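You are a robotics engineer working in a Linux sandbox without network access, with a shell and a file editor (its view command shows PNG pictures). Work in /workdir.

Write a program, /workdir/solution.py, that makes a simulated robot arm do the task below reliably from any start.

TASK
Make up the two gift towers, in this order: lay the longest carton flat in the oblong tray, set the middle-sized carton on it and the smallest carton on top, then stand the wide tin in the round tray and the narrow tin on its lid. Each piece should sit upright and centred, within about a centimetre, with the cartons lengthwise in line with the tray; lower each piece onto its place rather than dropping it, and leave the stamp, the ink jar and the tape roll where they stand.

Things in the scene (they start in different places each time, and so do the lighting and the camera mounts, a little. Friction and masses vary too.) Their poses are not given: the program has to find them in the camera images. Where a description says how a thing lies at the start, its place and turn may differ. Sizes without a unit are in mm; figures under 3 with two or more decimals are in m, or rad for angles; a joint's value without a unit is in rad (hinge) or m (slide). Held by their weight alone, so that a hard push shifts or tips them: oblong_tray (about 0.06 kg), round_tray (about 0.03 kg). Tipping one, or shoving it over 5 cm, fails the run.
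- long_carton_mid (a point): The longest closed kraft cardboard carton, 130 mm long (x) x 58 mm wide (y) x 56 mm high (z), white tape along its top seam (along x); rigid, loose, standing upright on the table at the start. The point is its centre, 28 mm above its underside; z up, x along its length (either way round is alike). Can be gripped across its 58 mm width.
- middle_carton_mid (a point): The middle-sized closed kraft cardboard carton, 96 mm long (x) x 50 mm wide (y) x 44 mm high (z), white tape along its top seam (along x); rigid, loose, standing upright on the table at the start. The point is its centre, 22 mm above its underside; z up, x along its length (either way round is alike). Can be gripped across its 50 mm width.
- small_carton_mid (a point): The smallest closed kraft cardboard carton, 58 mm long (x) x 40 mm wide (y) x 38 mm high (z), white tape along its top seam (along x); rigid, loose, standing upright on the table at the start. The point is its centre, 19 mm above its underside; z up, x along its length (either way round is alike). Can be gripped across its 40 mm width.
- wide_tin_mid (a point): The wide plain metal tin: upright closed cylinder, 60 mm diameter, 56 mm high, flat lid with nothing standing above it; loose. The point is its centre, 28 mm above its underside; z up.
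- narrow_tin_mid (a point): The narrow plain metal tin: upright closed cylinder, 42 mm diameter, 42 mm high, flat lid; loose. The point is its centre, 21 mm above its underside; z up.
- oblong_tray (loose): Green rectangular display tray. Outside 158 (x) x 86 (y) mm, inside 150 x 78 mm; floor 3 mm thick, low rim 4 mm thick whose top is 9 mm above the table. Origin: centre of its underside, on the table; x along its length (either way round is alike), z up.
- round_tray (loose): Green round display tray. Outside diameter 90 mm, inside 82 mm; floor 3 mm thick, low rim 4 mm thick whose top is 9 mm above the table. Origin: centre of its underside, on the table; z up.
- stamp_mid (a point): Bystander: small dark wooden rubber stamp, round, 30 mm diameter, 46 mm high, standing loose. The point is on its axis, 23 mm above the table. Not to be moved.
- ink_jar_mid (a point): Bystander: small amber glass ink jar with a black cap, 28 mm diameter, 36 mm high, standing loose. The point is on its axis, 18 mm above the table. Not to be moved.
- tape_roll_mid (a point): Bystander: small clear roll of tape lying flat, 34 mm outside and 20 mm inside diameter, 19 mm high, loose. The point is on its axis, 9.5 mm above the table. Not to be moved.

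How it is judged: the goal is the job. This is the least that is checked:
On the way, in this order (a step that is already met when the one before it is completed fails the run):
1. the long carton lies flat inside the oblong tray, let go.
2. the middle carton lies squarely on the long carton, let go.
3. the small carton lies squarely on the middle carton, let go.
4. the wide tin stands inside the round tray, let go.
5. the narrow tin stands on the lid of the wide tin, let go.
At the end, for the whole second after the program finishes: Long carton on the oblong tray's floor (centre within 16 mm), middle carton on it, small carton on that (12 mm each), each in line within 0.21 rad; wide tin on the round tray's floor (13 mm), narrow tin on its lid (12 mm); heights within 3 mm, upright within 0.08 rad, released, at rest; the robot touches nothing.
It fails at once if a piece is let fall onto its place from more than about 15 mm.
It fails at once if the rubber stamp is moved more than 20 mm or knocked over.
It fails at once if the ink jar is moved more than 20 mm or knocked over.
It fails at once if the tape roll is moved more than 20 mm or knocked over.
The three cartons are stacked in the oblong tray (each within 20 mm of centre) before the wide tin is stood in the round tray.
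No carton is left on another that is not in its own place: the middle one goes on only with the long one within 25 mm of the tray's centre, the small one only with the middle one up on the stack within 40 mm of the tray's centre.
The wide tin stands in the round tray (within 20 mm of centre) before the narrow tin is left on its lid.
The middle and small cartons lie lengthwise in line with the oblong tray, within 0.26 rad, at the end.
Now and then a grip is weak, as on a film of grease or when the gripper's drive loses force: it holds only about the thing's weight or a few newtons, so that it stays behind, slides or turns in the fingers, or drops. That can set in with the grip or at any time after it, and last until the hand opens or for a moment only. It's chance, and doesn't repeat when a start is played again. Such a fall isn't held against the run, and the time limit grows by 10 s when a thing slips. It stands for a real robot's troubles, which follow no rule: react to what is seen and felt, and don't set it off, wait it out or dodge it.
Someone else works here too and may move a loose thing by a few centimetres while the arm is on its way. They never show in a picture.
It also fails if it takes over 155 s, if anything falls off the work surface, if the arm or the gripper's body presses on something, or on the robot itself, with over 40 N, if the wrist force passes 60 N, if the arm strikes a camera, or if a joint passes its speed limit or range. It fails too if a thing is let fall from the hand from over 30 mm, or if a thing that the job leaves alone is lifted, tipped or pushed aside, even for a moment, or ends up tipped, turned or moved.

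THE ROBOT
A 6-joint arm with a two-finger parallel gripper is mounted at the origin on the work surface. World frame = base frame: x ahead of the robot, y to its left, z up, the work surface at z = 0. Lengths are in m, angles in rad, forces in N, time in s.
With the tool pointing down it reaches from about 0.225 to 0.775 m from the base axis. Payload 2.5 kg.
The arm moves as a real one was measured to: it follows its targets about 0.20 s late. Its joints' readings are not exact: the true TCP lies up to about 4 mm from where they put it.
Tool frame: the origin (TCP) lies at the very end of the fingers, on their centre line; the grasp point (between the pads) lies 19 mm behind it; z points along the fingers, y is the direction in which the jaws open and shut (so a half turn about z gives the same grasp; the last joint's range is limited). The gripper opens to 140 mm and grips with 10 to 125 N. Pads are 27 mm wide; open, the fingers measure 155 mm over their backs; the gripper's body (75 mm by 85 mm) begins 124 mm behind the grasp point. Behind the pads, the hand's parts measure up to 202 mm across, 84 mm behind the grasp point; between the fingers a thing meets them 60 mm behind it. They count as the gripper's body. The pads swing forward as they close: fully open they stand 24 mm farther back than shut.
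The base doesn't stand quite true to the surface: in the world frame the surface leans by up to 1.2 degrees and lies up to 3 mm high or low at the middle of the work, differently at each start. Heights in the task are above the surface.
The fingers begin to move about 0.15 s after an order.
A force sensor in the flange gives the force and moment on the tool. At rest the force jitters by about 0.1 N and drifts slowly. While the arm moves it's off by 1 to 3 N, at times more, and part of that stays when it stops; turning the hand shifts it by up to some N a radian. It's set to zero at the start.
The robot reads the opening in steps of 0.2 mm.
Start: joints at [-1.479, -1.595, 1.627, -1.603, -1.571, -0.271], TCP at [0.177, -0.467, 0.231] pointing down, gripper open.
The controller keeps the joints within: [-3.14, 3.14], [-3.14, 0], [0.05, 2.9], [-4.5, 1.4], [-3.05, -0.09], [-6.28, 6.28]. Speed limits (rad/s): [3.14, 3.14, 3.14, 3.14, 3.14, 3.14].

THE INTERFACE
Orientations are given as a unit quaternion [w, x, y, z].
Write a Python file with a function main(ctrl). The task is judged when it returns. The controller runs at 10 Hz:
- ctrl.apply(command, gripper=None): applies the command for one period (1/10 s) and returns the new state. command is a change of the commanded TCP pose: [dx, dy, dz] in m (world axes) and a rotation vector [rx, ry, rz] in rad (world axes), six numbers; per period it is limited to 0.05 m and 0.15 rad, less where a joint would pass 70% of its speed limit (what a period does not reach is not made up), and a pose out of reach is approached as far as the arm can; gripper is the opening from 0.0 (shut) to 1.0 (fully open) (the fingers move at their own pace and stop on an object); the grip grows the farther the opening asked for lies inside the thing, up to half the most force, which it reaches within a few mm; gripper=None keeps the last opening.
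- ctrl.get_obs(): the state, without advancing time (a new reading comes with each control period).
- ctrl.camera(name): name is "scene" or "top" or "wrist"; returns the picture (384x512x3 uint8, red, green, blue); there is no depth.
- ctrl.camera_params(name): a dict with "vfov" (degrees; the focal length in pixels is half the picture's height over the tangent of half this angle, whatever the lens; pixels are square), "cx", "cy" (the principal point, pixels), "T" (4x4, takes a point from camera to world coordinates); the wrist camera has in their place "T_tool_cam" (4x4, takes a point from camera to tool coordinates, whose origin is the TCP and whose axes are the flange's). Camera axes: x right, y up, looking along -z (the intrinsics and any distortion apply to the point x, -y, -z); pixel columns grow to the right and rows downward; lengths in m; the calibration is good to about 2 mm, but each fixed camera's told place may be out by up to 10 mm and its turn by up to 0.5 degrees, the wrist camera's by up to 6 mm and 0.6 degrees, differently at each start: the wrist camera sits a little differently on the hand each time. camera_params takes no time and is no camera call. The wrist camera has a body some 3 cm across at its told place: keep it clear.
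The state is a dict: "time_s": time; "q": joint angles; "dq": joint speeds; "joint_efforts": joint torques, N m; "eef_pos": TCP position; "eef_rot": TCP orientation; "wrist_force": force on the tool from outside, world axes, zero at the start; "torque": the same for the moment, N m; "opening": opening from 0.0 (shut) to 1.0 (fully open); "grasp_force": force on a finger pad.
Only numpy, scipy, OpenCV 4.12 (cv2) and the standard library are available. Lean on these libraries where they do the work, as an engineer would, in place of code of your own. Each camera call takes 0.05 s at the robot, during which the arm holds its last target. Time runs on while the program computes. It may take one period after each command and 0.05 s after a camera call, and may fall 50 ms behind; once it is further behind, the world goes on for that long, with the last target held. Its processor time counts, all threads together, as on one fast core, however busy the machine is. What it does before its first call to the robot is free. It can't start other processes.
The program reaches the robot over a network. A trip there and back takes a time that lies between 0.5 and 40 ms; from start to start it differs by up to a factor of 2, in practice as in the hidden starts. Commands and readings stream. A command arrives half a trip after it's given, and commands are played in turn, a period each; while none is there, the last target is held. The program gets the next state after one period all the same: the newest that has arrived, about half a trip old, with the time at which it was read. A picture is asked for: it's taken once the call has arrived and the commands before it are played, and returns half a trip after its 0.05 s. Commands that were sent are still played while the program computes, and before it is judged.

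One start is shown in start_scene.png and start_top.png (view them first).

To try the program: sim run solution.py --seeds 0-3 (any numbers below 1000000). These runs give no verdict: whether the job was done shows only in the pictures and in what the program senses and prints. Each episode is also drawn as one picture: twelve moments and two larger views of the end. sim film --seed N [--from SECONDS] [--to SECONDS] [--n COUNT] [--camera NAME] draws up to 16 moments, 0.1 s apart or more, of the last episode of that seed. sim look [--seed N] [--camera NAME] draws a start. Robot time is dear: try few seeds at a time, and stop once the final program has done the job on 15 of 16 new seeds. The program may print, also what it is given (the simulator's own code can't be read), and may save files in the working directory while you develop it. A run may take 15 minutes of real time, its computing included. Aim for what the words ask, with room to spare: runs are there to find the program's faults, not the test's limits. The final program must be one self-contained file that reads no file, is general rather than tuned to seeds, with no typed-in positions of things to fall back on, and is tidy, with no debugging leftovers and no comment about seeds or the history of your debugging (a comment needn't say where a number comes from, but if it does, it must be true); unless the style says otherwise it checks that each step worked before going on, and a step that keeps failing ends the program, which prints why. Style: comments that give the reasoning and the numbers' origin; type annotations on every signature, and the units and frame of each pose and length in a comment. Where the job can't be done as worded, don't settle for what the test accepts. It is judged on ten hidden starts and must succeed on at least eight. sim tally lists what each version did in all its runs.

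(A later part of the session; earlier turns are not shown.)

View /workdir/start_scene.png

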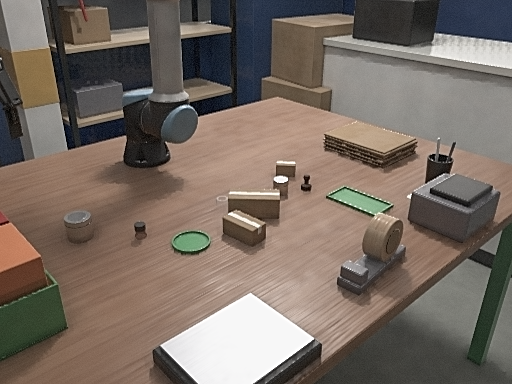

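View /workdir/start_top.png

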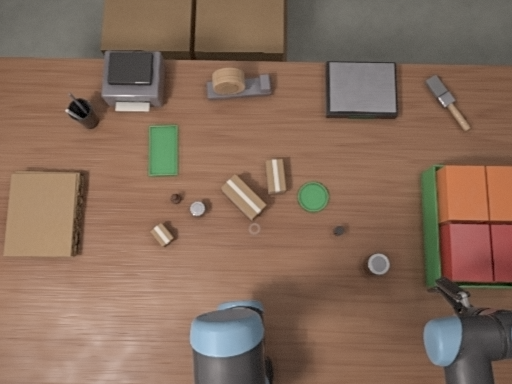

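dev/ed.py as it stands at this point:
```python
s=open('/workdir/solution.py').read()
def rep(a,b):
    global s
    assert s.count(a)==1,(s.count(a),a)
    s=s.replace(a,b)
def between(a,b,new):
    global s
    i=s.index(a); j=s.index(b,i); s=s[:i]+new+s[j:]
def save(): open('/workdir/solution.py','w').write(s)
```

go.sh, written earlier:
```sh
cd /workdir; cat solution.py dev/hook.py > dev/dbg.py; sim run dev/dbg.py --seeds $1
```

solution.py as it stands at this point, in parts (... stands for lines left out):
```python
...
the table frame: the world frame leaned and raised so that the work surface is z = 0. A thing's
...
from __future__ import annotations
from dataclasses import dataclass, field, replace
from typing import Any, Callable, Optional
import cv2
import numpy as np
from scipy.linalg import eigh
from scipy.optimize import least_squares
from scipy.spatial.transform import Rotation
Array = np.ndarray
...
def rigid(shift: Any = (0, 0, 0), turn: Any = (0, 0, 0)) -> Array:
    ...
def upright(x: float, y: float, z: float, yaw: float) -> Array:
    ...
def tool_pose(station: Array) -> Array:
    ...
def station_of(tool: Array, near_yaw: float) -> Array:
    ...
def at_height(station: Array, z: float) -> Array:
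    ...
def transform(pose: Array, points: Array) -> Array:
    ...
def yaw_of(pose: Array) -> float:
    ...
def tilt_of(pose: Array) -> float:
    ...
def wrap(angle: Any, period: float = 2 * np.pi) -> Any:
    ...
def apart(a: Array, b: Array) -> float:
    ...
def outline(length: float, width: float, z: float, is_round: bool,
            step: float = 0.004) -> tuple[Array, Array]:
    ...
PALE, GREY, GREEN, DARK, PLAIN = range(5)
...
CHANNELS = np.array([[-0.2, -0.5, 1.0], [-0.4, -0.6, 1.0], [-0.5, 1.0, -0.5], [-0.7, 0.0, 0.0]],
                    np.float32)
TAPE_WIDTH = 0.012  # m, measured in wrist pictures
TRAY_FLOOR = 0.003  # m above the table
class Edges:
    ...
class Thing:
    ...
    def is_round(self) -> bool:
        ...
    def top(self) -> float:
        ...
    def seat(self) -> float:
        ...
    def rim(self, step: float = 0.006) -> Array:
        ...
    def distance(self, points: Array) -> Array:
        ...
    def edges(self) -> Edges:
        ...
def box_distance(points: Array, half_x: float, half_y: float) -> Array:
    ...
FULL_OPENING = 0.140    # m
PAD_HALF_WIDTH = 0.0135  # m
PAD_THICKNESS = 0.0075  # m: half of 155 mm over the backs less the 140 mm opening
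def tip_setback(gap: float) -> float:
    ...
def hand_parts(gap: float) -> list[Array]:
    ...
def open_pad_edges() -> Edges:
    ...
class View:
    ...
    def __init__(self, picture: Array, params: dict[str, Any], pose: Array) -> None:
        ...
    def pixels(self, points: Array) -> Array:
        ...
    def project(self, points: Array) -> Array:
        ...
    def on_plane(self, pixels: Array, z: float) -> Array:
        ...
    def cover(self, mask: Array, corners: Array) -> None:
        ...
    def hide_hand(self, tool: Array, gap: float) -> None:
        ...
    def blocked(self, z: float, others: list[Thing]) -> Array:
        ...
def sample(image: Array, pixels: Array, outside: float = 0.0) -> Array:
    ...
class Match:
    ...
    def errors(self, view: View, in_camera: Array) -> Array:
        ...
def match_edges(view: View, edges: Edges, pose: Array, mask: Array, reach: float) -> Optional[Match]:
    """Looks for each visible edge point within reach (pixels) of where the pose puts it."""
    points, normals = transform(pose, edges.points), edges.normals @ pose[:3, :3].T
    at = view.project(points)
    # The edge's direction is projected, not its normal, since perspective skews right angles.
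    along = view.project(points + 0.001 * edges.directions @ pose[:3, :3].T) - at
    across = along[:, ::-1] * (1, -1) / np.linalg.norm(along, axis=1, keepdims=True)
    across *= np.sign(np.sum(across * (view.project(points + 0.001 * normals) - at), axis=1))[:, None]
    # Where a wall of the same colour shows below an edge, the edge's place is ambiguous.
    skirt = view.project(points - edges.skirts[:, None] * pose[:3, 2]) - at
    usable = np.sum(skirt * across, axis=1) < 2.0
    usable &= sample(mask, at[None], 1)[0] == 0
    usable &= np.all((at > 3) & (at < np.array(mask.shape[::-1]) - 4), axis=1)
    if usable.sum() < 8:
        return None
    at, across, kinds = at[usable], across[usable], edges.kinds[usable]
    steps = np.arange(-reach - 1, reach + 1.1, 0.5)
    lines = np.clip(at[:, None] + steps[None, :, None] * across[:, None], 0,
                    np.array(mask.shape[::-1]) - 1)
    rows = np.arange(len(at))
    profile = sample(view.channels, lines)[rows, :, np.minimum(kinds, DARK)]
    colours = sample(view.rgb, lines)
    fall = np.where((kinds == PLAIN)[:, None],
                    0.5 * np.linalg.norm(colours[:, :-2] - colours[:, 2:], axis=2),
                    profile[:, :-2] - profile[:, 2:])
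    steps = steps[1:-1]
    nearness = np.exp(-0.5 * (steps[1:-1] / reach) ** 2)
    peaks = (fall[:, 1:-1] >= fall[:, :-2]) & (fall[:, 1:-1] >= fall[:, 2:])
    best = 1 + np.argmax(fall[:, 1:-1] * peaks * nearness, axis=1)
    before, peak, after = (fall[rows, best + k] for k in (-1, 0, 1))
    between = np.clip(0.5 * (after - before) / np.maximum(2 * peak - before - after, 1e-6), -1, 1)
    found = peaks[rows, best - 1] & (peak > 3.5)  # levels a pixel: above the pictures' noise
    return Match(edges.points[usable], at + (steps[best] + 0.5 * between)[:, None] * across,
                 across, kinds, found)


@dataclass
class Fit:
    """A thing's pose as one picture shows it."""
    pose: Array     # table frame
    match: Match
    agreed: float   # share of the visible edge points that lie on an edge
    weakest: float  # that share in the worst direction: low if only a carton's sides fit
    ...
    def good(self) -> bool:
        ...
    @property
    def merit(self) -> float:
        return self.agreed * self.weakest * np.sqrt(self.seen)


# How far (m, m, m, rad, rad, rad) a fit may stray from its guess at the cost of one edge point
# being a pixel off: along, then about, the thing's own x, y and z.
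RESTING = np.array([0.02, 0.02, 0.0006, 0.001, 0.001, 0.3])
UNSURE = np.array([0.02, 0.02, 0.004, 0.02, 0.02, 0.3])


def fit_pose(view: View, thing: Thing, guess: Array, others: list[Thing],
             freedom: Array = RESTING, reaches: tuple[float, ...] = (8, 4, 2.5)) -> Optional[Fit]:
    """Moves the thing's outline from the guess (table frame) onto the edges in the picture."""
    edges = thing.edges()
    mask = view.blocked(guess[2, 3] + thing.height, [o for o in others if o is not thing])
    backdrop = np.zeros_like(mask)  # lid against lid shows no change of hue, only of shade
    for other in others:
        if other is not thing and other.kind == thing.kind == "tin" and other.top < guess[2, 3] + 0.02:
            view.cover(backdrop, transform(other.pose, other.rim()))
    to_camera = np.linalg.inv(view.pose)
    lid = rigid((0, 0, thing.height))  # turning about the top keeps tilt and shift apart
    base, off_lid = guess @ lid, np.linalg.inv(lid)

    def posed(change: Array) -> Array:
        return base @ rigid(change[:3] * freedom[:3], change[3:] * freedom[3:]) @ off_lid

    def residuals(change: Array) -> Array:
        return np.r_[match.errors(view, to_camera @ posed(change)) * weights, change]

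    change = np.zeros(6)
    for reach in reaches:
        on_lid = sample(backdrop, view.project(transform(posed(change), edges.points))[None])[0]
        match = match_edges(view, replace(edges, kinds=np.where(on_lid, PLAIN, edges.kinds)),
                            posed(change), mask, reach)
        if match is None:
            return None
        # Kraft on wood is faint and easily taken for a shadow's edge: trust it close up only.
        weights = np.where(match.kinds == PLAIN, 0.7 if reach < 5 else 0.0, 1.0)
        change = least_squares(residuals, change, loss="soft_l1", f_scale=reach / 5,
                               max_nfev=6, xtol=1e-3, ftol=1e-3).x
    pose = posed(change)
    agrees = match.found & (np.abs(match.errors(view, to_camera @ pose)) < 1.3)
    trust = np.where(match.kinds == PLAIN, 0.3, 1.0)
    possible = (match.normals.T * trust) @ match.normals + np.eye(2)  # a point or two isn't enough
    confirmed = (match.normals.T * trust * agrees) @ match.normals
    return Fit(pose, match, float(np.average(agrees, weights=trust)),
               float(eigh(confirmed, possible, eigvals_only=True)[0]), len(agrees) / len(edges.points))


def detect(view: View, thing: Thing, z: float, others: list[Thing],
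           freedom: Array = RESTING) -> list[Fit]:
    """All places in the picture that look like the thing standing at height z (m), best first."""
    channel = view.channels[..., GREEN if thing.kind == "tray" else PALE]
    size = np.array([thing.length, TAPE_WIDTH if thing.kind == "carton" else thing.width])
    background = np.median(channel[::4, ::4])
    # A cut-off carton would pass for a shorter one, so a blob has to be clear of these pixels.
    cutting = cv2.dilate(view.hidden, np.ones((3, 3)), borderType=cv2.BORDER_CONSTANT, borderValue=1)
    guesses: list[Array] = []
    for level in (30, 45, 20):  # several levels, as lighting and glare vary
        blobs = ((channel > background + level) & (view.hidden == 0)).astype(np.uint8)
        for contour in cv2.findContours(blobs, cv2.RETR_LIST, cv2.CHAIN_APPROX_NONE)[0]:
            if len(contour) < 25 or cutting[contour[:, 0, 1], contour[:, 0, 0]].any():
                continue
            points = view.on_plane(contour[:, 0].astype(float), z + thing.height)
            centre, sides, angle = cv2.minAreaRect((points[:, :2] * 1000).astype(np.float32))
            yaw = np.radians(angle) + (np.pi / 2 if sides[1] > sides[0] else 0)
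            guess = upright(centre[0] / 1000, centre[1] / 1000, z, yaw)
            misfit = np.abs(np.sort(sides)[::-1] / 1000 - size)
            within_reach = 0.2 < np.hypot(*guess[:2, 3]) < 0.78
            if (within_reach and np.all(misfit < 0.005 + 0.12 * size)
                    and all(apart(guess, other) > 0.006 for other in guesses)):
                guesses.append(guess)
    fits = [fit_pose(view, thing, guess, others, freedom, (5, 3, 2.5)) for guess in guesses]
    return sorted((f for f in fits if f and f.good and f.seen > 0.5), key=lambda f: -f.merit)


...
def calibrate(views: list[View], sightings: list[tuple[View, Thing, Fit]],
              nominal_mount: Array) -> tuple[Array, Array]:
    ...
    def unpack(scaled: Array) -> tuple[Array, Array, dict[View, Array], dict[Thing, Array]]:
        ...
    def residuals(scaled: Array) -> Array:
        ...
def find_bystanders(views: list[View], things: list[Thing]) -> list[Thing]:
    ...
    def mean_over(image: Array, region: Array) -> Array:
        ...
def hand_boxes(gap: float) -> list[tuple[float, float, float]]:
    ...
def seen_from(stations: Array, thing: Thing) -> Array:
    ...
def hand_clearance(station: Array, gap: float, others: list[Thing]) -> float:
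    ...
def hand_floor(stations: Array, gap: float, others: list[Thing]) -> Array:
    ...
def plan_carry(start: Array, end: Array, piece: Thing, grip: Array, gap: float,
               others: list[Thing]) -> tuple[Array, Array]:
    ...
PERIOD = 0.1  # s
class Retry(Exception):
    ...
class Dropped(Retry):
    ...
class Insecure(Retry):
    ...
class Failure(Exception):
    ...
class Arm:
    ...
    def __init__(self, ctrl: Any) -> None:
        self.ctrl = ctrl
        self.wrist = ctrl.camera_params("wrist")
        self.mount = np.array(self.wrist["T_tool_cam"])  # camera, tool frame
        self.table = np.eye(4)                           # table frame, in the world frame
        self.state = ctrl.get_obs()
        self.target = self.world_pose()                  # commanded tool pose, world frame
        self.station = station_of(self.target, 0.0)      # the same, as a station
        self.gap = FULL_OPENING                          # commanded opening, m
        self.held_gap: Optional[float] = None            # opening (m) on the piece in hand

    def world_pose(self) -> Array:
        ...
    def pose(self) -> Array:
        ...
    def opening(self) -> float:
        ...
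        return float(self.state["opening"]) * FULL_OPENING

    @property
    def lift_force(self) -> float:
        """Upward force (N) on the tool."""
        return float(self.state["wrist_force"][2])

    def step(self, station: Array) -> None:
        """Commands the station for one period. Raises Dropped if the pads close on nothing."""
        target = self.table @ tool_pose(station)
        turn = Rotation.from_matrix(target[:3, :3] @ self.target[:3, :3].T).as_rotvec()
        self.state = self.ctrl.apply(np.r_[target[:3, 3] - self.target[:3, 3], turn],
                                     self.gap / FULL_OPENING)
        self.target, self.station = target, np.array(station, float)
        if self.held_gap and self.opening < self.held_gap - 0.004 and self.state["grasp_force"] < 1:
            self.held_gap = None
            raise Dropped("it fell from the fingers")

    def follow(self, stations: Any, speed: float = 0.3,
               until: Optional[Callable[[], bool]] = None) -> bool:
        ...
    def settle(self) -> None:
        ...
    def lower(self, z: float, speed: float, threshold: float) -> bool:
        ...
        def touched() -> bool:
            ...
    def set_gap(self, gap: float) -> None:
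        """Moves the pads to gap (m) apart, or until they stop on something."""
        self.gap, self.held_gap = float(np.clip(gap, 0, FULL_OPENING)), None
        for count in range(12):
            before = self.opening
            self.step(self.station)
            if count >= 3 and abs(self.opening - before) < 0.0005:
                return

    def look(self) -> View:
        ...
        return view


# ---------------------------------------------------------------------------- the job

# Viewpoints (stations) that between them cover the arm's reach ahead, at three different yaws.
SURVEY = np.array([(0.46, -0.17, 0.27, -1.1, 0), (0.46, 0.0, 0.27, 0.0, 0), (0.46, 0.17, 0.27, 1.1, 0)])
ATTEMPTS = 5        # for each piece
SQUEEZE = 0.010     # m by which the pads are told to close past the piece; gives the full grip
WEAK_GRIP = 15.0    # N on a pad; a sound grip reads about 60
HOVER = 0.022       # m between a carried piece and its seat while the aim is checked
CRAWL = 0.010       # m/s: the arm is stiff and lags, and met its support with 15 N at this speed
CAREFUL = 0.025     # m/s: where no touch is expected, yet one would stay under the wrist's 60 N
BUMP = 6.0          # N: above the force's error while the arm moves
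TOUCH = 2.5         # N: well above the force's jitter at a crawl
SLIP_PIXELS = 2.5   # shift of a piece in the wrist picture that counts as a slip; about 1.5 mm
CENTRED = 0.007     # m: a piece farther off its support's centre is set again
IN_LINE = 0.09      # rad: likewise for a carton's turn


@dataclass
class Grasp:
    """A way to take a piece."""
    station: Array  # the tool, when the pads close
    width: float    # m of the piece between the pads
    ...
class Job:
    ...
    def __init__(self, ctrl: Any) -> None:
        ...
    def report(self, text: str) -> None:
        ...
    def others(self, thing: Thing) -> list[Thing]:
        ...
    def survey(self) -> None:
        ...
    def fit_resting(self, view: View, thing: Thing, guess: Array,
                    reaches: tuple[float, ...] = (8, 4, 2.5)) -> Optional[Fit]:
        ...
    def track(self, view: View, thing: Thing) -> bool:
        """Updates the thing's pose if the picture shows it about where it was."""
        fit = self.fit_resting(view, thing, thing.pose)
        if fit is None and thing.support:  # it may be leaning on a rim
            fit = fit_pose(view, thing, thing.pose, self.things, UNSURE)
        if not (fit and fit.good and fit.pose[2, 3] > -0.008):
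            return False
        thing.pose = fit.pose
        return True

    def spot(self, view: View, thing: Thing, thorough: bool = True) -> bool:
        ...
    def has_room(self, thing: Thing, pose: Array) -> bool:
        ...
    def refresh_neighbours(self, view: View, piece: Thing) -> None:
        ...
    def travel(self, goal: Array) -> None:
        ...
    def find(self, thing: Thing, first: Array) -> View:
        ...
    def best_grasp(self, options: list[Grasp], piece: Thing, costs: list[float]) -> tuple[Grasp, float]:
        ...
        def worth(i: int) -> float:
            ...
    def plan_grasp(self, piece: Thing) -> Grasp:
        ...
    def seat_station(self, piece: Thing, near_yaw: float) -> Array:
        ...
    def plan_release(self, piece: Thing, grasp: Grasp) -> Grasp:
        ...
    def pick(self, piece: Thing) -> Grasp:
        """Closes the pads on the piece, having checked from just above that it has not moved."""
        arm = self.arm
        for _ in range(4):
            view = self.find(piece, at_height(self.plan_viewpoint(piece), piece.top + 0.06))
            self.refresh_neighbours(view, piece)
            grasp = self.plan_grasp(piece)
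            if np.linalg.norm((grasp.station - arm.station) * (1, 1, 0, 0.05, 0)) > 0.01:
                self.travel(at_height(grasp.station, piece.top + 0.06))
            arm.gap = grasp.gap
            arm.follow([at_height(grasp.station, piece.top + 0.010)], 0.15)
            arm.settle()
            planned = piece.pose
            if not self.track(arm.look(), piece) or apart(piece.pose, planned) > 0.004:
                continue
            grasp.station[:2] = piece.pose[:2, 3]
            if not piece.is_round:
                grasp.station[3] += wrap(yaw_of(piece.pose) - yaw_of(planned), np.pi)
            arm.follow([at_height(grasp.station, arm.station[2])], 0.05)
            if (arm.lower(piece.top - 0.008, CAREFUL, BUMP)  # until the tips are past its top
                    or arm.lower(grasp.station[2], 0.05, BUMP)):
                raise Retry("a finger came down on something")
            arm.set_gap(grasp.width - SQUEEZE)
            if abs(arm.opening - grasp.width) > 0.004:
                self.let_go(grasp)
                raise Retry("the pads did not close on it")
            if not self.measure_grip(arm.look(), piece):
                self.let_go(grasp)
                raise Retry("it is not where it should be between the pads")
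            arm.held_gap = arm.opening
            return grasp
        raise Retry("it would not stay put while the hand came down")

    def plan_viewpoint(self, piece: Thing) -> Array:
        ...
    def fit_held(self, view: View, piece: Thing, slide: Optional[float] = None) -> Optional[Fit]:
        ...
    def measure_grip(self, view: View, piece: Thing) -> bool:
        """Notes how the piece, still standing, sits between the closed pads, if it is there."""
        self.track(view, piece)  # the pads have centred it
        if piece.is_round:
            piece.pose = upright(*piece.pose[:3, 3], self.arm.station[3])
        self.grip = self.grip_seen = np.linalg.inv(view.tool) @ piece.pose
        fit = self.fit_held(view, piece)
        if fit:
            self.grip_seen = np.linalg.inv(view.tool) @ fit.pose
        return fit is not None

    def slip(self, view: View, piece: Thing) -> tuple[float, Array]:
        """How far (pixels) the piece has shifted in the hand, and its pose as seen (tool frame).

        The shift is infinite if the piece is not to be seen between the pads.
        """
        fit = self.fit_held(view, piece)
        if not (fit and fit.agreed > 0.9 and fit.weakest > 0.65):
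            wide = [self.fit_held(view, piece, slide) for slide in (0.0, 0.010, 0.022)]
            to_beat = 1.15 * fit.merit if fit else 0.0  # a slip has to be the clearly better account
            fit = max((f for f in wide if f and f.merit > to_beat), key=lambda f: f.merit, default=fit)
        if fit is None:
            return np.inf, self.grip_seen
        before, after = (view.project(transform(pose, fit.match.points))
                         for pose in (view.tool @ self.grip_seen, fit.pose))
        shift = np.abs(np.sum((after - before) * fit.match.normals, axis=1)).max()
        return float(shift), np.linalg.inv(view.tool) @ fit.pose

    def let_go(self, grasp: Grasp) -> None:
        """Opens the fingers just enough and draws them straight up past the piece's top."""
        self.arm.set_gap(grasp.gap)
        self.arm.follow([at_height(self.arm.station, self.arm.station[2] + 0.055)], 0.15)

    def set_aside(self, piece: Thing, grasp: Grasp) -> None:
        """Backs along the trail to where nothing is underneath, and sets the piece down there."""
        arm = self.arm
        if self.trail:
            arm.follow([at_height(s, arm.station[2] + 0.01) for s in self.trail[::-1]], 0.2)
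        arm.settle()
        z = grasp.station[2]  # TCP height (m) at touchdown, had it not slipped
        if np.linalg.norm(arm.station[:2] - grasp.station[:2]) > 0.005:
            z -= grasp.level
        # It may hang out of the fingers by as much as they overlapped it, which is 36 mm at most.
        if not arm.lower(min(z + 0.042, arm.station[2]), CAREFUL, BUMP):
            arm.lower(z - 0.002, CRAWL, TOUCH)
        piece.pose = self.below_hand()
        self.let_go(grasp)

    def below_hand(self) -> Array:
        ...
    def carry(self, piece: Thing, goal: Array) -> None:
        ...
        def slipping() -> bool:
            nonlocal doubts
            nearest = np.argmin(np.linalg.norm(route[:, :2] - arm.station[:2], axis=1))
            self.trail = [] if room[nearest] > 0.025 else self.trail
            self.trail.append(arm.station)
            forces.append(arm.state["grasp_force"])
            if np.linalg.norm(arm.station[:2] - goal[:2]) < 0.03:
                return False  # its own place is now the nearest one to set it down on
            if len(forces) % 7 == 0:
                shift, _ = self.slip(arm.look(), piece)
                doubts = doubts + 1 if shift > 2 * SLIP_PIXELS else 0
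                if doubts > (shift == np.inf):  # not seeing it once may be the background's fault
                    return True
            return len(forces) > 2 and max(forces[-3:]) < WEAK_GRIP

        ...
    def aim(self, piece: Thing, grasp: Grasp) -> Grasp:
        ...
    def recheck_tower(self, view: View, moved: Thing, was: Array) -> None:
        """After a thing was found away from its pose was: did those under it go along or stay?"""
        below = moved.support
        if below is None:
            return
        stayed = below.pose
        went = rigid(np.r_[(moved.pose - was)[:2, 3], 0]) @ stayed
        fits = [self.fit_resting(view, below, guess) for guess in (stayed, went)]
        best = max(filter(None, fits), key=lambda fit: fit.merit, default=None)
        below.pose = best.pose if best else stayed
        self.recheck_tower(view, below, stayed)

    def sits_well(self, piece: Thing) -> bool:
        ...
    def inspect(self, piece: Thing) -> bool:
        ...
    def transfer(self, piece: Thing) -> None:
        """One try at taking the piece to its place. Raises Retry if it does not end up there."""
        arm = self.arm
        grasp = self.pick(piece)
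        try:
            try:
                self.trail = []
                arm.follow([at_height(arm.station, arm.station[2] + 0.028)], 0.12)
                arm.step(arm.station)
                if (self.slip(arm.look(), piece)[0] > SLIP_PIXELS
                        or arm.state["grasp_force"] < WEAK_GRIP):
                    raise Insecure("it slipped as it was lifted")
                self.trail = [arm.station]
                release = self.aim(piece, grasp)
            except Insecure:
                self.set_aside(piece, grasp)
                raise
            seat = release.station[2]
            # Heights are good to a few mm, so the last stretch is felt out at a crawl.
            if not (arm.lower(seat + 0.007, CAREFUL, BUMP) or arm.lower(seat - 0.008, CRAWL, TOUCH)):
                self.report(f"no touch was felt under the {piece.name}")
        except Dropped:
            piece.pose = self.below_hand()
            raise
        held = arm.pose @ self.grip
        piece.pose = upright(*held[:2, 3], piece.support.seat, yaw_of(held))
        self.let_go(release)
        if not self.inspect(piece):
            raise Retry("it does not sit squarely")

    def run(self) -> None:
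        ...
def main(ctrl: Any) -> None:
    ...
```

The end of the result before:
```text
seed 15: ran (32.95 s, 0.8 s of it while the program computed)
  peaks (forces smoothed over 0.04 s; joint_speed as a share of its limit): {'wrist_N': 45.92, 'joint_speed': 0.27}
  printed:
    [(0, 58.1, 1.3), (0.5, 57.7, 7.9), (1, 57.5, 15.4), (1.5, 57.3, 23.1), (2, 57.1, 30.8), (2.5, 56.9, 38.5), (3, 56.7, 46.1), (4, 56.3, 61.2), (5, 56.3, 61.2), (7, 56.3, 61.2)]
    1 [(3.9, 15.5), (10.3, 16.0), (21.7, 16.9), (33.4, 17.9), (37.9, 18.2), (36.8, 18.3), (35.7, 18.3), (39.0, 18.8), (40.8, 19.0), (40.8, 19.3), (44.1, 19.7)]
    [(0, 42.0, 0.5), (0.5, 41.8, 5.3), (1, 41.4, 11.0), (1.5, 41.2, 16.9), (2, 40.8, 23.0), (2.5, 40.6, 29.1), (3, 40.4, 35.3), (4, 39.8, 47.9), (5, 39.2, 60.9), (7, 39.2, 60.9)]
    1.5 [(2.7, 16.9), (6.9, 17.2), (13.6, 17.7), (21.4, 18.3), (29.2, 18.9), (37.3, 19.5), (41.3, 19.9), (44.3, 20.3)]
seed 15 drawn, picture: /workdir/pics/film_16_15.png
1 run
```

```bash
cd /workdir; cat > dev/e3.py <<'E'
from ed import *
# perception
rep('''    backdrop = np.zeros_like(mask)  # lid against lid shows no change of hue, only of shade
    for other in others:
        if other is not thing and other.kind == thing.kind == "tin" and other.top < guess[2, 3] + 0.02:
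''','''    backdrop = np.zeros_like(mask)  # where it is seen against a lower piece of its own kind
    for other in others:
        if other is not thing and other.kind == thing.kind and other.top < guess[2, 3] + 0.02:
''')
between("        on_lid = sample(","        change = least_squares(residuals, change",'''        match = match_edges(view, against(view, thing, edges, posed(change), backdrop),
                            posed(change), mask, reach)
        if match is None:
            return None
        # Kraft on wood is faint and easily taken for a shadow's edge: trust it little from afar.
        weights = np.where(match.kinds == PLAIN, 0.6 if reach < 5 else 0.15, 1.0)
''')
rep('''def fit_pose(''','''def against(view: View, thing: Thing, edges: Edges, pose: Array, backdrop: Array) -> Edges:
    """The thing's edges, allowing for those seen against a piece like it (the backdrop mask)."""
    points = transform(pose, edges.points)
    at = view.project(points)
    alike = sample(backdrop, at[None])[0] > 0
    if thing.kind == "tin":  # lid against lid shows no change of hue, only of shade
        return replace(edges, kinds=np.where(alike, PLAIN, edges.kinds))
    # Carton against carton shows only where a wall comes between; the tape's sides always do.
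    wall = np.sum((view.pose[:3, 3] - points) * (edges.normals @ pose[:3, :3].T), axis=1) > 0.012
    keep = ~alike | wall | ((edges.kinds == PALE) & (edges.skirts == 0))
    return Edges(*(column[keep] for column in vars(edges).values()))


def fit_pose(''')
rep('''    agreed: float   # share of the visible edge points that lie on an edge
''','''    agrees: Array   # for each visible edge point, whether it lies on an edge
    agreed: float   # the share that do
''')
rep("Fit(pose, match, float(np.average(agrees, weights=trust)),","Fit(pose, match, agrees, float(np.average(agrees, weights=trust)),")
rep('''        fit = self.fit_resting(view, thing, thing.pose)
        if fit is None and thing.support:  # it may be leaning on a rim
''','''        # A close search first, since a wide one may settle on a neighbouring edge.
        fit = self.fit_resting(view, thing, thing.pose, (3, 2.5))
        if not (fit and fit.agreed > 0.9 and fit.weakest > 0.65):
            fit = best_of([fit, self.fit_resting(view, thing, thing.pose)])
        if fit is None and thing.support and not thing.placed:  # it may be leaning on a rim
''')
rep('''def detect(''','''def best_of(fits: list[Optional[Fit]]) -> Optional[Fit]:
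    """The most convincing of the fits, if there is any."""
    return max(filter(None, fits), key=lambda fit: fit.merit, default=None)


def detect(''')
rep('''        fits = [self.fit_resting(view, below, guess) for guess in (stayed, went)]
        best = max(filter(None, fits), key=lambda fit: fit.merit, default=None)
''','''        best = best_of([self.fit_resting(view, below, guess, reaches)
                        for guess, reaches in ((stayed, (3, 2.5)), (went, (8, 4, 2.5)))])
''')
between("        fit = self.fit_held(view, piece)\n        if not (fit and fit.agreed","    def let_go(",'''        fit = self.fit_held(view, piece)
        # Sliding or turning shows most at the far edge, the lowest in the picture.
        far = fit.agrees[(fit.match.normals[:, 1] > 0.7) & (fit.match.kinds != PLAIN)] if fit else []
        if fit is None or fit.agreed < 0.8 or (len(far) > 1 and np.mean(far) < 0.5):
            fit = best_of([fit] + [self.fit_held(view, piece, slide) for slide in (0.0, 0.010, 0.022)])
        if fit is None:
            return np.inf, self.grip_seen
        before, after = (view.project(transform(pose, fit.match.points))
                         for pose in (view.tool @ self.grip_seen, fit.pose))
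        shifts = np.abs(np.sum((after - before) * fit.match.normals, axis=1))
        # The near edge is left out, as the foot of the wall below it is easily taken for it.
        return float(shifts[fit.match.normals[:, 1] > -0.7].max()), np.linalg.inv(view.tool) @ fit.pose

''')
rep("float(shifts[fit.match.normals[:, 1] > -0.7].max()), np.linalg.inv(view.tool) @ fit.pose","float(shifts.max()), np.linalg.inv(view.tool) @ fit.pose")
rep('''        shifts = np.abs(np.sum((after - before) * fit.match.normals, axis=1))
        # The near edge is left out, as the foot of the wall below it is easily taken for it.
''','''        shifts = np.abs(np.sum((after - before) * fit.match.normals, axis=1))
        shifts[fit.match.normals[:, 1] < -0.7] = 0  # the near edge is easily mixed up with its wall's foot
''')
# grip
rep('''        if self.held_gap and self.opening < self.held_gap - 0.004 and self.state["grasp_force"] < 1:
            self.held_gap = None
''','''        if self.holding and self.grip_force < 0.5 and self.opening < self.gap + 0.0003:
            self.holding = False
''')
rep("self.held_gap: Optional[float] = None            # opening (m) on the piece in hand","self.holding = False")
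rep("self.gap, self.held_gap = float(np.clip(gap, 0, FULL_OPENING)), None","self.gap, self.holding = float(np.clip(gap, 0, FULL_OPENING)), False")
rep('''    def step(self''','''    @property
    def grip_force(self) -> float:
        """Force (N) on a pad."""
        return float(self.state["grasp_force"])

    def step(self''')
s=s.replace('arm.state["grasp_force"]','arm.grip_force')
rep('''            arm.set_gap(grasp.width - SQUEEZE)
            if abs(arm.opening - grasp.width) > 0.004:
                self.let_go(grasp)
                raise Retry("the pads did not close on it")
''','''            arm.set_gap(grasp.width - GRIP / GRIP_STIFFNESS)
            if abs(arm.grip_force - GRIP) > 4:
                arm.set_gap(arm.gap + (arm.grip_force - GRIP) / GRIP_STIFFNESS)
            if abs(arm.opening - grasp.width) > 0.004 or arm.grip_force < WEAK_GRIP:
                self.let_go(grasp)
                raise Retry("the pads did not get a sound grip")
''')
rep("arm.held_gap = arm.opening","arm.holding = True")
between("ATTEMPTS = 5","SLIP_PIXELS",'''ATTEMPTS = 5        # for each piece
# The arm is stiff and lags, so a piece pressed on its support has to give by sliding in the pads.
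# It does so at a measured 2.3 times the grip; the pieces weigh under 3 N.
GRIP = 14.0         # N on a pad
WEAK_GRIP = 8.0     # N: less than this is a drive losing its force
GRIP_STIFFNESS = 14000.0  # N per m that the opening asked for lies inside a piece; measured
HOVER = 0.022       # m between a carried piece and its seat while the aim is checked
CAREFUL = 0.025     # m/s where no touch is expected but one is possible
BUMP = 6.0          # N: above the force's error while the arm moves
CRAWL = 0.007       # m/s where a touch is expected
TOUCH = 2.5         # N: well above the force's jitter at a crawl
''')
between("        # It may hang out of the fingers","        piece.pose = self.below_hand()\n        self.let_go",'''        # It may hang out of the fingers by as much as they overlapped it, which is 36 mm at most.
        if not arm.lower(min(z + 0.045, arm.station[2]), 0.06, BUMP):
            self.touch_down(z)
''')
rep('''    def set_aside(''','''    def touch_down(self, z: float) -> bool:
        """Lowers the piece until it is felt to rest, which should be at TCP height z (m)."""
        # Heights are good to a few mm, so the last stretch is felt out at a crawl.
        return self.arm.lower(z + 0.005, CAREFUL, BUMP) or self.arm.lower(z - 0.008, CRAWL, TOUCH)

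    def set_aside(''')
between("            seat = release.station[2]\n","                self.report(f\"no touch",'''            if not self.touch_down(release.station[2]):
''')
save()
E
cd dev; python3 e3.py; cd ..; cat > dev/reg.py <<'E'
# offline: redo the resting fits on recorded views
import sys,pickle,glob; sys.path.insert(0,'.')
from solution import *
class C:
    def camera_params(s,n): return {'vfov': 62.49628055402075, 'cx': 251.88290893079076, 'cy': 192.81378004180925,'T_tool_cam':np.eye(4)}
    def get_obs(s): return dict(eef_rot=[0,1,0,0],eef_pos=[0,0,0],time_s=0)
for f in sorted(glob.glob('dev/r_*'))[-6:]:
    L=pickle.load(open(f,'rb')); j=Job(C()); print(f)
    for i,r in enumerate(L['views']):
        if i<3: continue
        v=View(r['rgb'],C().camera_params(0),r['pose']); v.rgb=r['rgb'].astype(np.float32); v.channels=cv2.transform(v.rgb,CHANNELS); v.hide_hand(r['tool'],r['gap'])
        names={x[1] for x in L['fits'] if x[0]==i}
        for t,(n,p) in zip(j.things,r['things']): t.pose=p
        for t in j.things:
            g=[x for x in L['fits'] if x[0]==i and x[1]==t.name]
            if g: t.pose=g[0][2]
        for t in j.things:
            if t.name in names and t.support and t.pose[2,3]>.002 and abs(t.pose[2,3]-t.support.seat)<1e-4:
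                a=j.fit_resting(v,t,t.pose,(3,2.5)); b=j.fit_resting(v,t,t.pose)
                d=lambda a: f"{a.agreed:.2f} {a.weakest:.2f} {np.round((a.pose-t.pose)[:2,3]*1e3,1)} {wrap(yaw_of(a.pose)-yaw_of(t.pose)):.2f}" if a else 'None'
                if not(a and b and a.agreed>.9 and a.weakest>.65 and apart(a.pose,b.pose)<.001): print(' ',i,t.name,d(a),'|',d(b))
E
python3 dev/reg.py
```

```text
dev/r_20844000.pkl
dev/r_20848553.pkl
  21 long carton 0.76 0.46 [-0.1  0.6] -0.01 | 0.75 0.46 [-0.1  0.4] -0.01
  40 wide tin 0.85 0.71 [-0.   0.2] -0.07 | 0.84 0.68 [0.1 0.2] -0.14
  46 wide tin 0.85 0.66 [-0.4 -0.1] -0.00 | 0.81 0.60 [-0.5 -0.1] -0.00
  47 wide tin 0.76 0.56 [0.2 0.2] -0.00 | 0.76 0.59 [0.2 0.4] -0.00
  47 narrow tin 0.90 0.66 [0.3 0.6] 0.00 | 0.91 0.69 [0.4 0.6] -0.00
  48 middle carton None | None
  48 small carton 0.97 0.65 [ 1.1 -0.8] -0.00 | 0.97 0.57 [ 3.5 -1.4] -0.00
dev/r_20860508.pkl
  19 long carton 0.89 0.80 [-0.2 -0.1] -0.00 | 0.72 0.60 [-0.2 -0.1] -0.00
  33 long carton 0.72 0.59 [-0.2 -0.2] 0.00 | 0.74 0.66 [-1.4  4.6] -0.08
  33 middle carton 0.95 0.60 [-0.1  0.8] -0.02 | 0.93 0.52 [0.  0.6] -0.01
  33 small carton 0.99 0.62 [0.7 0.4] 0.00 | 0.99 0.62 [0.7 0.4] 0.00
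dev/r_20863955.pkl
  19 long carton 1.00 0.89 [0.2 0.1] -0.01 | 0.86 0.66 [1.2 3.4] -0.07
  20 long carton 1.00 0.89 [ 0.1 -0.2] 0.01 | 0.81 0.71 [0.9 3.5] -0.06
  29 middle carton 0.96 0.60 [-2.  -2.5] 0.01 | 1.00 0.75 [-2.5 -3.2] 0.03
  31 small carton None | 1.00 0.71 [ 5.3 -1.4] -0.00
  35 long carton 1.00 0.89 [0.5 0.3] -0.01 | 0.90 0.83 [0.9 2.1] -0.04
  42 wide tin 0.89 0.76 [0.3 0.1] 0.01 | 0.85 0.70 [0.2 0.2] -0.10
  52 wide tin 0.82 0.59 [-0.5  0.1] -0.00 | 0.79 0.54 [-0.4  0.1] -0.00
  53 wide tin 0.74 0.57 [0.1 0.3] -0.00 | 0.77 0.62 [-0.   0.3] -0.00
  54 middle carton 0.85 0.60 [-0.3  0.2] -0.02 | None
  54 small carton 0.90 0.71 [ 1.1 -0.2] 0.00 | 0.90 0.71 [ 1.1 -0.2] 0.00
dev/r_20910225.pkl
  36 wide tin 0.79 0.67 [-0.7 -0.1] -0.01 | 0.85 0.72 [-0.9 -0.3] 0.12
  42 narrow tin None | None
  44 wide tin 0.89 0.71 [-0.3 -0.3] 0.00 | 0.89 0.71 [-0.4 -0.4] 0.00
  45 wide tin 0.77 0.57 [-0.2  0.4] -0.00 | 0.76 0.53 [-0.3  0.4] -0.00
  46 long carton 0.89 0.75 [0.  0.3] -0.00 | 0.86 0.77 [0.2 1.3] -0.02
  46 middle carton 0.85 0.77 [-0.  -1.4] 0.03 | 0.71 0.63 [1.1 2. ] -0.06
dev/r_20915603.pkl
  19 long carton 1.00 0.89 [0.4 0.3] -0.00 | 0.82 0.70 [1.1 3.8] -0.06
  20 middle carton 0.97 0.64 [-0.3  0.6] -0.00 | 0.96 0.69 [0.1 0.5] -0.00
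  53 long carton 0.82 0.71 [-0.1 -1.3] 0.02 | 0.86 0.77 [-0.2 -1.5] 0.02
```

```bash
cd /workdir; cat > dev/t4.py <<'E'
import pickle,numpy as np,cv2
ims=[]
for f,I in (('20848553',(40,46,47)),('20863955',(42,52,53)),('20910225',(36,45))):
    L=pickle.load(open(f'dev/r_{f}.pkl','rb'))
    for i in I:
        im=cv2.resize(L['views'][i]['rgb'][130:280,200:350],None,fx=3,fy=3,interpolation=cv2.INTER_CUBIC)[...,::-1].copy()
        for x in L['fits']:
            if x[0]==i and 'tin' in x[1]:
                for q,o in zip(x[7],x[8]): cv2.circle(im,tuple(np.round((q-(200,130))*3+1).astype(int)),1,(255,0,0) if o else (0,0,255),-1)
        ims.append(im)
cv2.imwrite('dev/m.png',np.vstack([np.hstack(ims[:4]),np.hstack(ims[4:])]))
E
python3 dev/t4.py
```

View /workdir/dev/m.png

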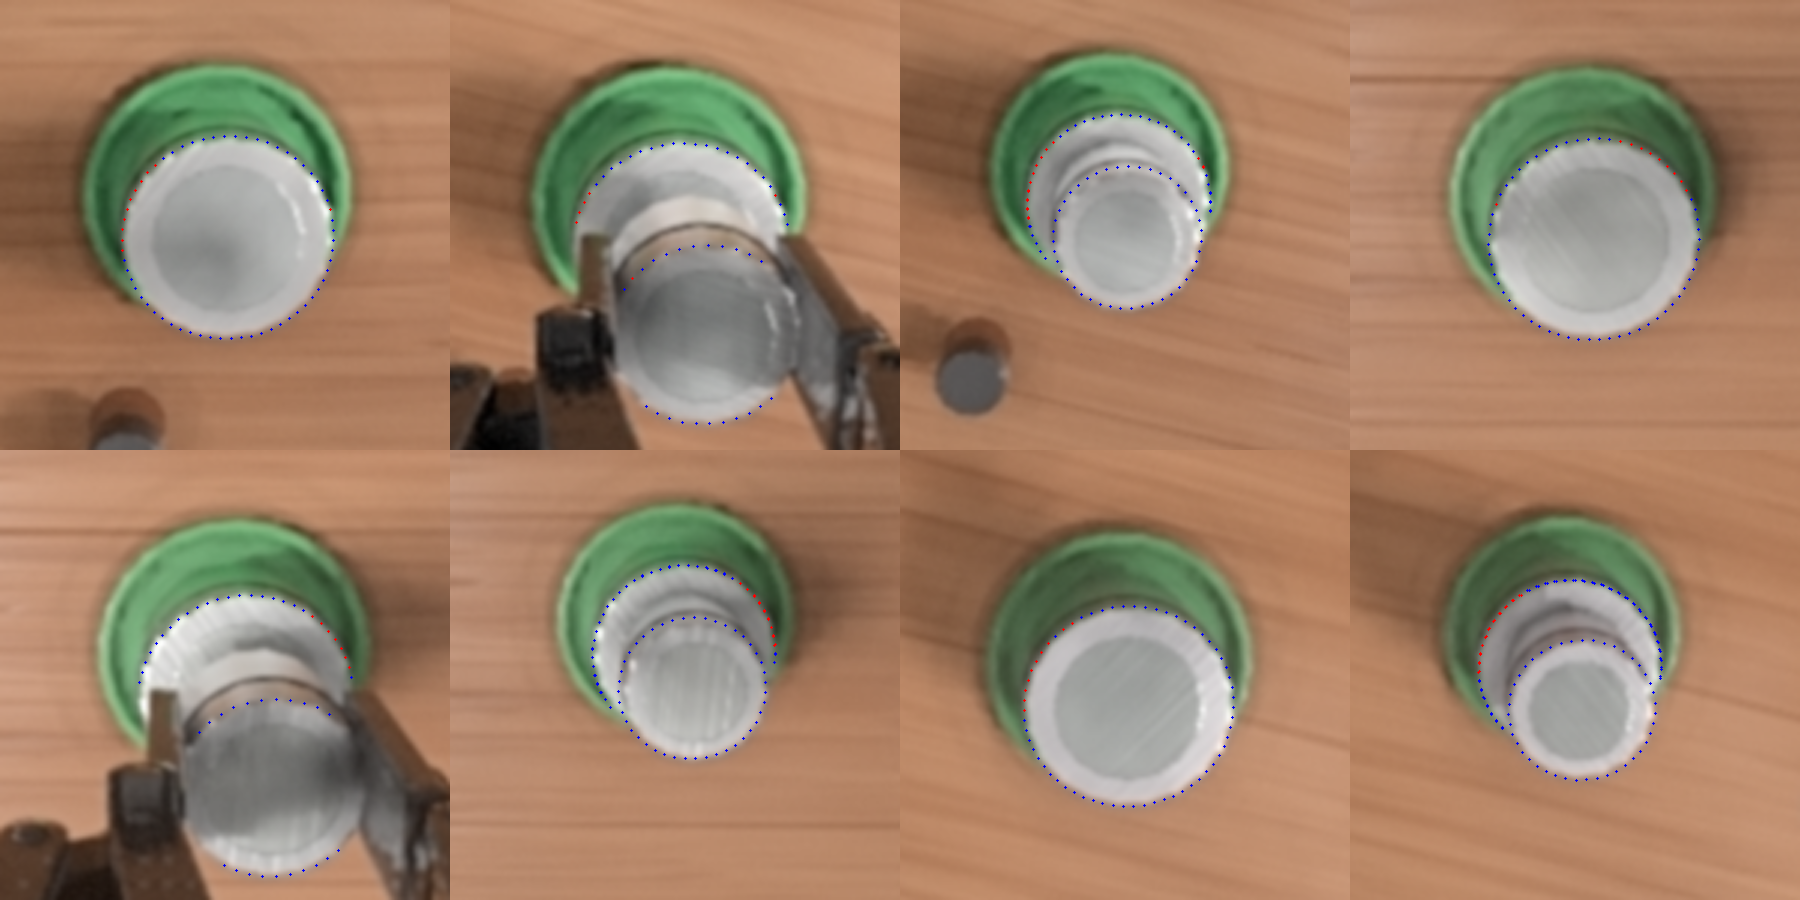

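```bash
cd /workdir; cat > dev/e4.py <<'E'
from ed import *
between("    profile = sample(view.channels","    steps = steps[1:-1]",'''    channels, colours = sample(view.channels, lines), sample(view.rgb, lines)
    falls = np.dstack([channels[:, :-2] - channels[:, 2:],  # outward, for each kind of edge
                       0.5 * np.linalg.norm(colours[:, :-2] - colours[:, 2:], axis=2)])
    falls[..., GREY] = np.maximum(falls[..., GREY], falls[..., PALE])  # brightness helps if it can
    fall = falls[rows, :, kinds]
''')
rep("0.001, 0.001, 0.3])","0.001, 0.001, 0.04])")
rep('''        fit = self.fit_resting(view, thing, thing.pose, (3, 2.5))
        if not (fit and fit.agreed > 0.9 and fit.weakest > 0.65):
            fit = best_of([fit, self.fit_resting(view, thing, thing.pose)])
''','''        fit = (self.fit_resting(view, thing, thing.pose, (3, 2.5))
               or self.fit_resting(view, thing, thing.pose))
''')
rep('''        best = best_of([self.fit_resting(view, below, guess, reaches)
                        for guess, reaches in ((stayed, (3, 2.5)), (went, (8, 4, 2.5)))])
''','''        best = self.fit_resting(view, below, stayed, (3, 2.5))
        if best is None and apart(went, stayed) > 0.004:
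            best = self.fit_resting(view, below, went)
''')
save()
E
cd dev; python3 e4.py; cd ..; python3 dev/reg.py; bash dev/go.sh 15; bash dev/go.sh 18-23
```

```text
dev/r_20844000.pkl
dev/r_20848553.pkl
  21 long carton 0.76 0.46 [-0.1  0.6] -0.01 | 0.75 0.46 [-0.1  0.7] -0.01
  47 narrow tin 0.88 0.64 [0.6 0.6] -0.00 | 0.91 0.69 [0.7 0.5] -0.00
  48 middle carton None | None
  48 small carton 0.98 0.65 [ 1.1 -0.8] -0.00 | 0.97 0.57 [ 3.5 -1.4] -0.00
dev/r_20860508.pkl
  19 long carton 0.89 0.80 [-0.2 -0.1] -0.00 | 0.76 0.65 [-0.2 -0. ] -0.00
  33 long carton 0.72 0.59 [-0.2 -0.2] 0.00 | 0.78 0.72 [-1.3  4.4] -0.08
  33 middle carton 0.93 0.52 [0.2 0.4] -0.01 | 0.95 0.60 [-0.1  0.5] -0.01
  33 small carton 0.99 0.62 [0.7 0.4] 0.00 | 0.99 0.62 [0.7 0.4] 0.00
dev/r_20863955.pkl
  19 long carton 1.00 0.89 [0.2 0.1] -0.01 | 0.85 0.70 [1. 3.] -0.06
  20 long carton 1.00 0.89 [ 0.1 -0.2] 0.01 | 0.82 0.76 [0.7 2.4] -0.03
  31 small carton None | 1.00 0.71 [ 5.3 -1.4] -0.00
  53 narrow tin 0.89 0.75 [1.2 0.6] 0.00 | 0.85 0.72 [1.3 0.8] 0.00
  54 middle carton 0.86 0.60 [-0.2  0.2] -0.01 | None
  54 small carton 0.90 0.71 [ 1.1 -0.2] 0.00 | 0.90 0.71 [ 1.1 -0.2] -0.00
dev/r_20910225.pkl
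  42 narrow tin None | None
  45 narrow tin 0.83 0.75 [-0.3 -1. ] 0.00 | 0.83 0.75 [-0.4 -1. ] 0.00
  46 long carton 0.89 0.75 [0.  0.2] -0.00 | 0.89 0.79 [0.2 1.7] -0.03
  46 middle carton 0.82 0.73 [ 0.  -1.1] 0.02 | 0.73 0.68 [0.7 1.3] -0.04
dev/r_20915603.pkl
  19 long carton 1.00 0.89 [0.4 0.3] -0.00 | 0.82 0.70 [1.1 3.7] -0.06
  20 middle carton 0.97 0.64 [-0.3  0.6] -0.00 | 0.97 0.72 [0.1 0.5] -0.00
  52 narrow tin 0.85 0.74 [-0.5  1.9] 0.00 | 0.86 0.75 [-0.6  2. ] 0.00
  53 long carton 0.78 0.66 [-0.1 -1.2] 0.02 | 0.87 0.77 [-0.1 -1.5] 0.02
  53 middle carton 0.90 0.75 [-0.2 -1.3] 0.02 | 0.90 0.70 [-0.  -1.4] 0.02
seed 15: ran (87.18 s, 0.98 s of it while the program computed)
  peaks (forces smoothed over 0.04 s; joint_speed as a share of its limit): {'wrist_N': 12.88, 'joint_speed': 0.31}
  printed:
     17.1 s  trouble with the long carton: it slipped as it was lifted
     30.4 s  the long carton is in place, 1.7 mm off centre
     42.0 s  the middle carton is in place, 0.4 mm off centre
     56.4 s  the small carton is in place, 0.5 mm off centre
     69.3 s  the wide tin is in place, 0.3 mm off centre
     82.8 s  the narrow tin is in place, 2.2 mm off centre
     85.8 s  both towers are built
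    slips [21.6, 1.4, 1.5, 1.5, 1.5, 1.5, 1.4, 0.3, 0.8, 0.5, 0.2, 0.1, 0.1, 0.9, 0.9, 0.4, 0.2, 0.3, 0.2, 0.3, 0.2, 0.3, 0.2, 0.4, 0.4]
    dev/r_21190597.pkl
seed 15 drawn, picture: /workdir/pics/film_17_15.png
1 run
seed 18: ran (83.96 s, 1.1 s of it while the program computed)
  peaks (forces smoothed over 0.04 s; joint_speed as a share of its limit): {'wrist_N': 7.55, 'joint_speed': 0.3}; upsets: ['long_carton was moved 35 mm at 7.4 s']
  printed:
      8.5 s  the long carton is 34 mm from where it was
     18.1 s  trouble with the long carton: it slipped as it was lifted
     30.4 s  the long carton is in place, 1.1 mm off centre
     42.0 s  the middle carton is in place, 0.7 mm off centre
     54.0 s  the small carton is in place, 1.4 mm off centre
     66.7 s  the wide tin is in place, 1.0 mm off centre
     79.9 s  the narrow tin is in place, 2.6 mm off centre
     82.7 s  both towers are built
    slips [22.3, 0.5, 0.5, 0.5, 1.5, 1.2, 0.5, 0.8, 0.7, 0.5, 0.8, 0.8, 0.7, 0.3, 0.3, 0.2, 0.2, 0.4, 0.3, 0.2]
    dev/r_21265355.pkl
seed 19: ran (78.23 s, 1.18 s of it while the program computed)
  peaks (forces smoothed over 0.04 s; joint_speed as a share of its limit): {'wrist_N': 15.56, 'joint_speed': 0.48}
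  printed:
     15.5 s  the long carton has shifted in the fingers; allowing for that
     19.4 s  the long carton is in place, 1.4 mm off centre
     35.3 s  the middle carton is in place, 2.2 mm off centre
     47.6 s  the small carton is in place, 0.8 mm off centre
     61.5 s  the wide tin is in place, 1.0 mm off centre
     74.4 s  the narrow tin is in place, 1.9 mm off centre
     76.8 s  both towers are built
    slips [0.9, 1.0, 1.0, 3.0, 0.5, 0.4, 0.7, 1.2, 1.1, 0.5, 0.7, 1.2, 1.0, 0.2, 0.4, 0.2, 0.2, 0.2, 0.5, 0.6, 0.2, 0.2, 0.2, 0.7]
    dev/r_21256281.pkl
seed 20: ran (89.93 s, 1.27 s of it while the program computed)
  peaks (forces smoothed over 0.04 s; joint_speed as a share of its limit): {'wrist_N': 13.93, 'joint_speed': 0.38}; upsets: ['long_carton was moved 26 mm at 0.8 s']
  printed:
      9.8 s  the long carton is 27 mm from where it was
     20.8 s  the long carton is in place, 1.4 mm off centre
     31.6 s  trouble with the middle carton: it slipped as it was lifted
     43.4 s  the middle carton is in place, 0.8 mm off centre
     56.1 s  the small carton is in place, 0.8 mm off centre
     68.5 s  the wide tin is in place, 0.8 mm off centre
     74.8 s  trouble with the narrow tin: it is not where it should be between the pads
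     85.9 s  the narrow tin is in place, 2.2 mm off centre
     88.6 s  both towers are built
    slips [0.3, 0.2, 0.7, 0.5, 18.1, 1.3, 1.3, 1.2, 1.1, 1.1, 0.1, 0.1, 0.3, 0.4, 0.5, 0.1, 0.2, 0.2, 0.2, 0.1, 0.1, 0.2]
    dev/r_21264813.pkl
seed 21: ran (71.91 s, 1.2 s of it while the program computed)
  peaks (forces smoothed over 0.04 s; joint_speed as a share of its limit): {'wrist_N': 13.54, 'joint_speed': 0.48}
  printed:
     19.1 s  the long carton is in place, 0.5 mm off centre
     32.2 s  the middle carton is in place, 1.3 mm off centre
     44.5 s  the small carton is in place, 0.3 mm off centre
     57.1 s  the wide tin is in place, 0.4 mm off centre
     67.9 s  the narrow tin is in place, 1.5 mm off centre
     70.5 s  both towers are built
    slips [0.4, 0.5, 0.4, 0.5, 0.5, 0.5, 0.6, 0.7, 0.1, 0.1, 0.2, 0.3, 0.1, 0.2, 0.2, 0.3, 0.3, 0.4, 0.3]
    dev/r_21252167.pkl
seed 22: ran (77.15 s, 0.89 s of it while the program computed)
  peaks (forces smoothed over 0.04 s; joint_speed as a share of its limit): {'wrist_N': 12.75, 'joint_speed': 0.34}
  printed:
     20.0 s  the long carton is in place, 1.4 mm off centre
     28.0 s  the middle carton has shifted in the fingers; allowing for that
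     31.8 s  the middle carton is in place, 3.5 mm off centre
     47.0 s  the small carton is in place, 1.2 mm off centre
     61.0 s  the wide tin is in place, 0.7 mm off centre
     73.2 s  the narrow tin is in place, 2.1 mm off centre
     75.8 s  both towers are built
    slips [0.2, 0.4, 0.6, 1.0, 0.2, 2.7, 3.5, 0.2, 0.3, 0.6, 0.2, 0.3, 0.3, 0.2, 0.2, 0.5, 0.6, 0.6, 0.5, 0.3, 0.3, 0.3, 0.4]
    dev/r_21312797.pkl
seed 23: ran (74.38 s, 1.12 s of it while the program computed)
  peaks (forces smoothed over 0.04 s; joint_speed as a share of its limit): {'wrist_N': 13.72, 'joint_speed': 0.43}; upsets: ['long_carton was moved 27 mm at 6.7 s']
  printed:
      7.9 s  the long carton is 27 mm from where it was
     18.8 s  the long carton is in place, 1.2 mm off centre
     33.8 s  the middle carton is in place, 0.9 mm off centre
     47.5 s  the small carton is in place, 5.1 mm off centre
     58.9 s  the wide tin is in place, 0.9 mm off centre
     70.7 s  the narrow tin is in place, 2.9 mm off centre
     73.1 s  both towers are built
    slips [1.1, 1.2, 1.6, 0.1, 0.1, 0.4, 0.2, 0.2, 0.6, 0.8, 1.0, 0.5, 0.6, 0.3, 0.2, 0.2, 0.1, 0.3, 0.4, 0.5, 0.6]
    dev/r_21310059.pkl
seed 18 drawn, picture: /workdir/pics/film_23_18.png
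seed 19 drawn, picture: /workdir/pics/film_23_19.png
seed 20 drawn, picture: /workdir/pics/film_23_20.png
seed 21 drawn, picture: /workdir/pics/film_23_21.png
seed 22 drawn, picture: /workdir/pics/film_23_22.png
seed 23 drawn, picture: /workdir/pics/film_23_23.png
6 run
```

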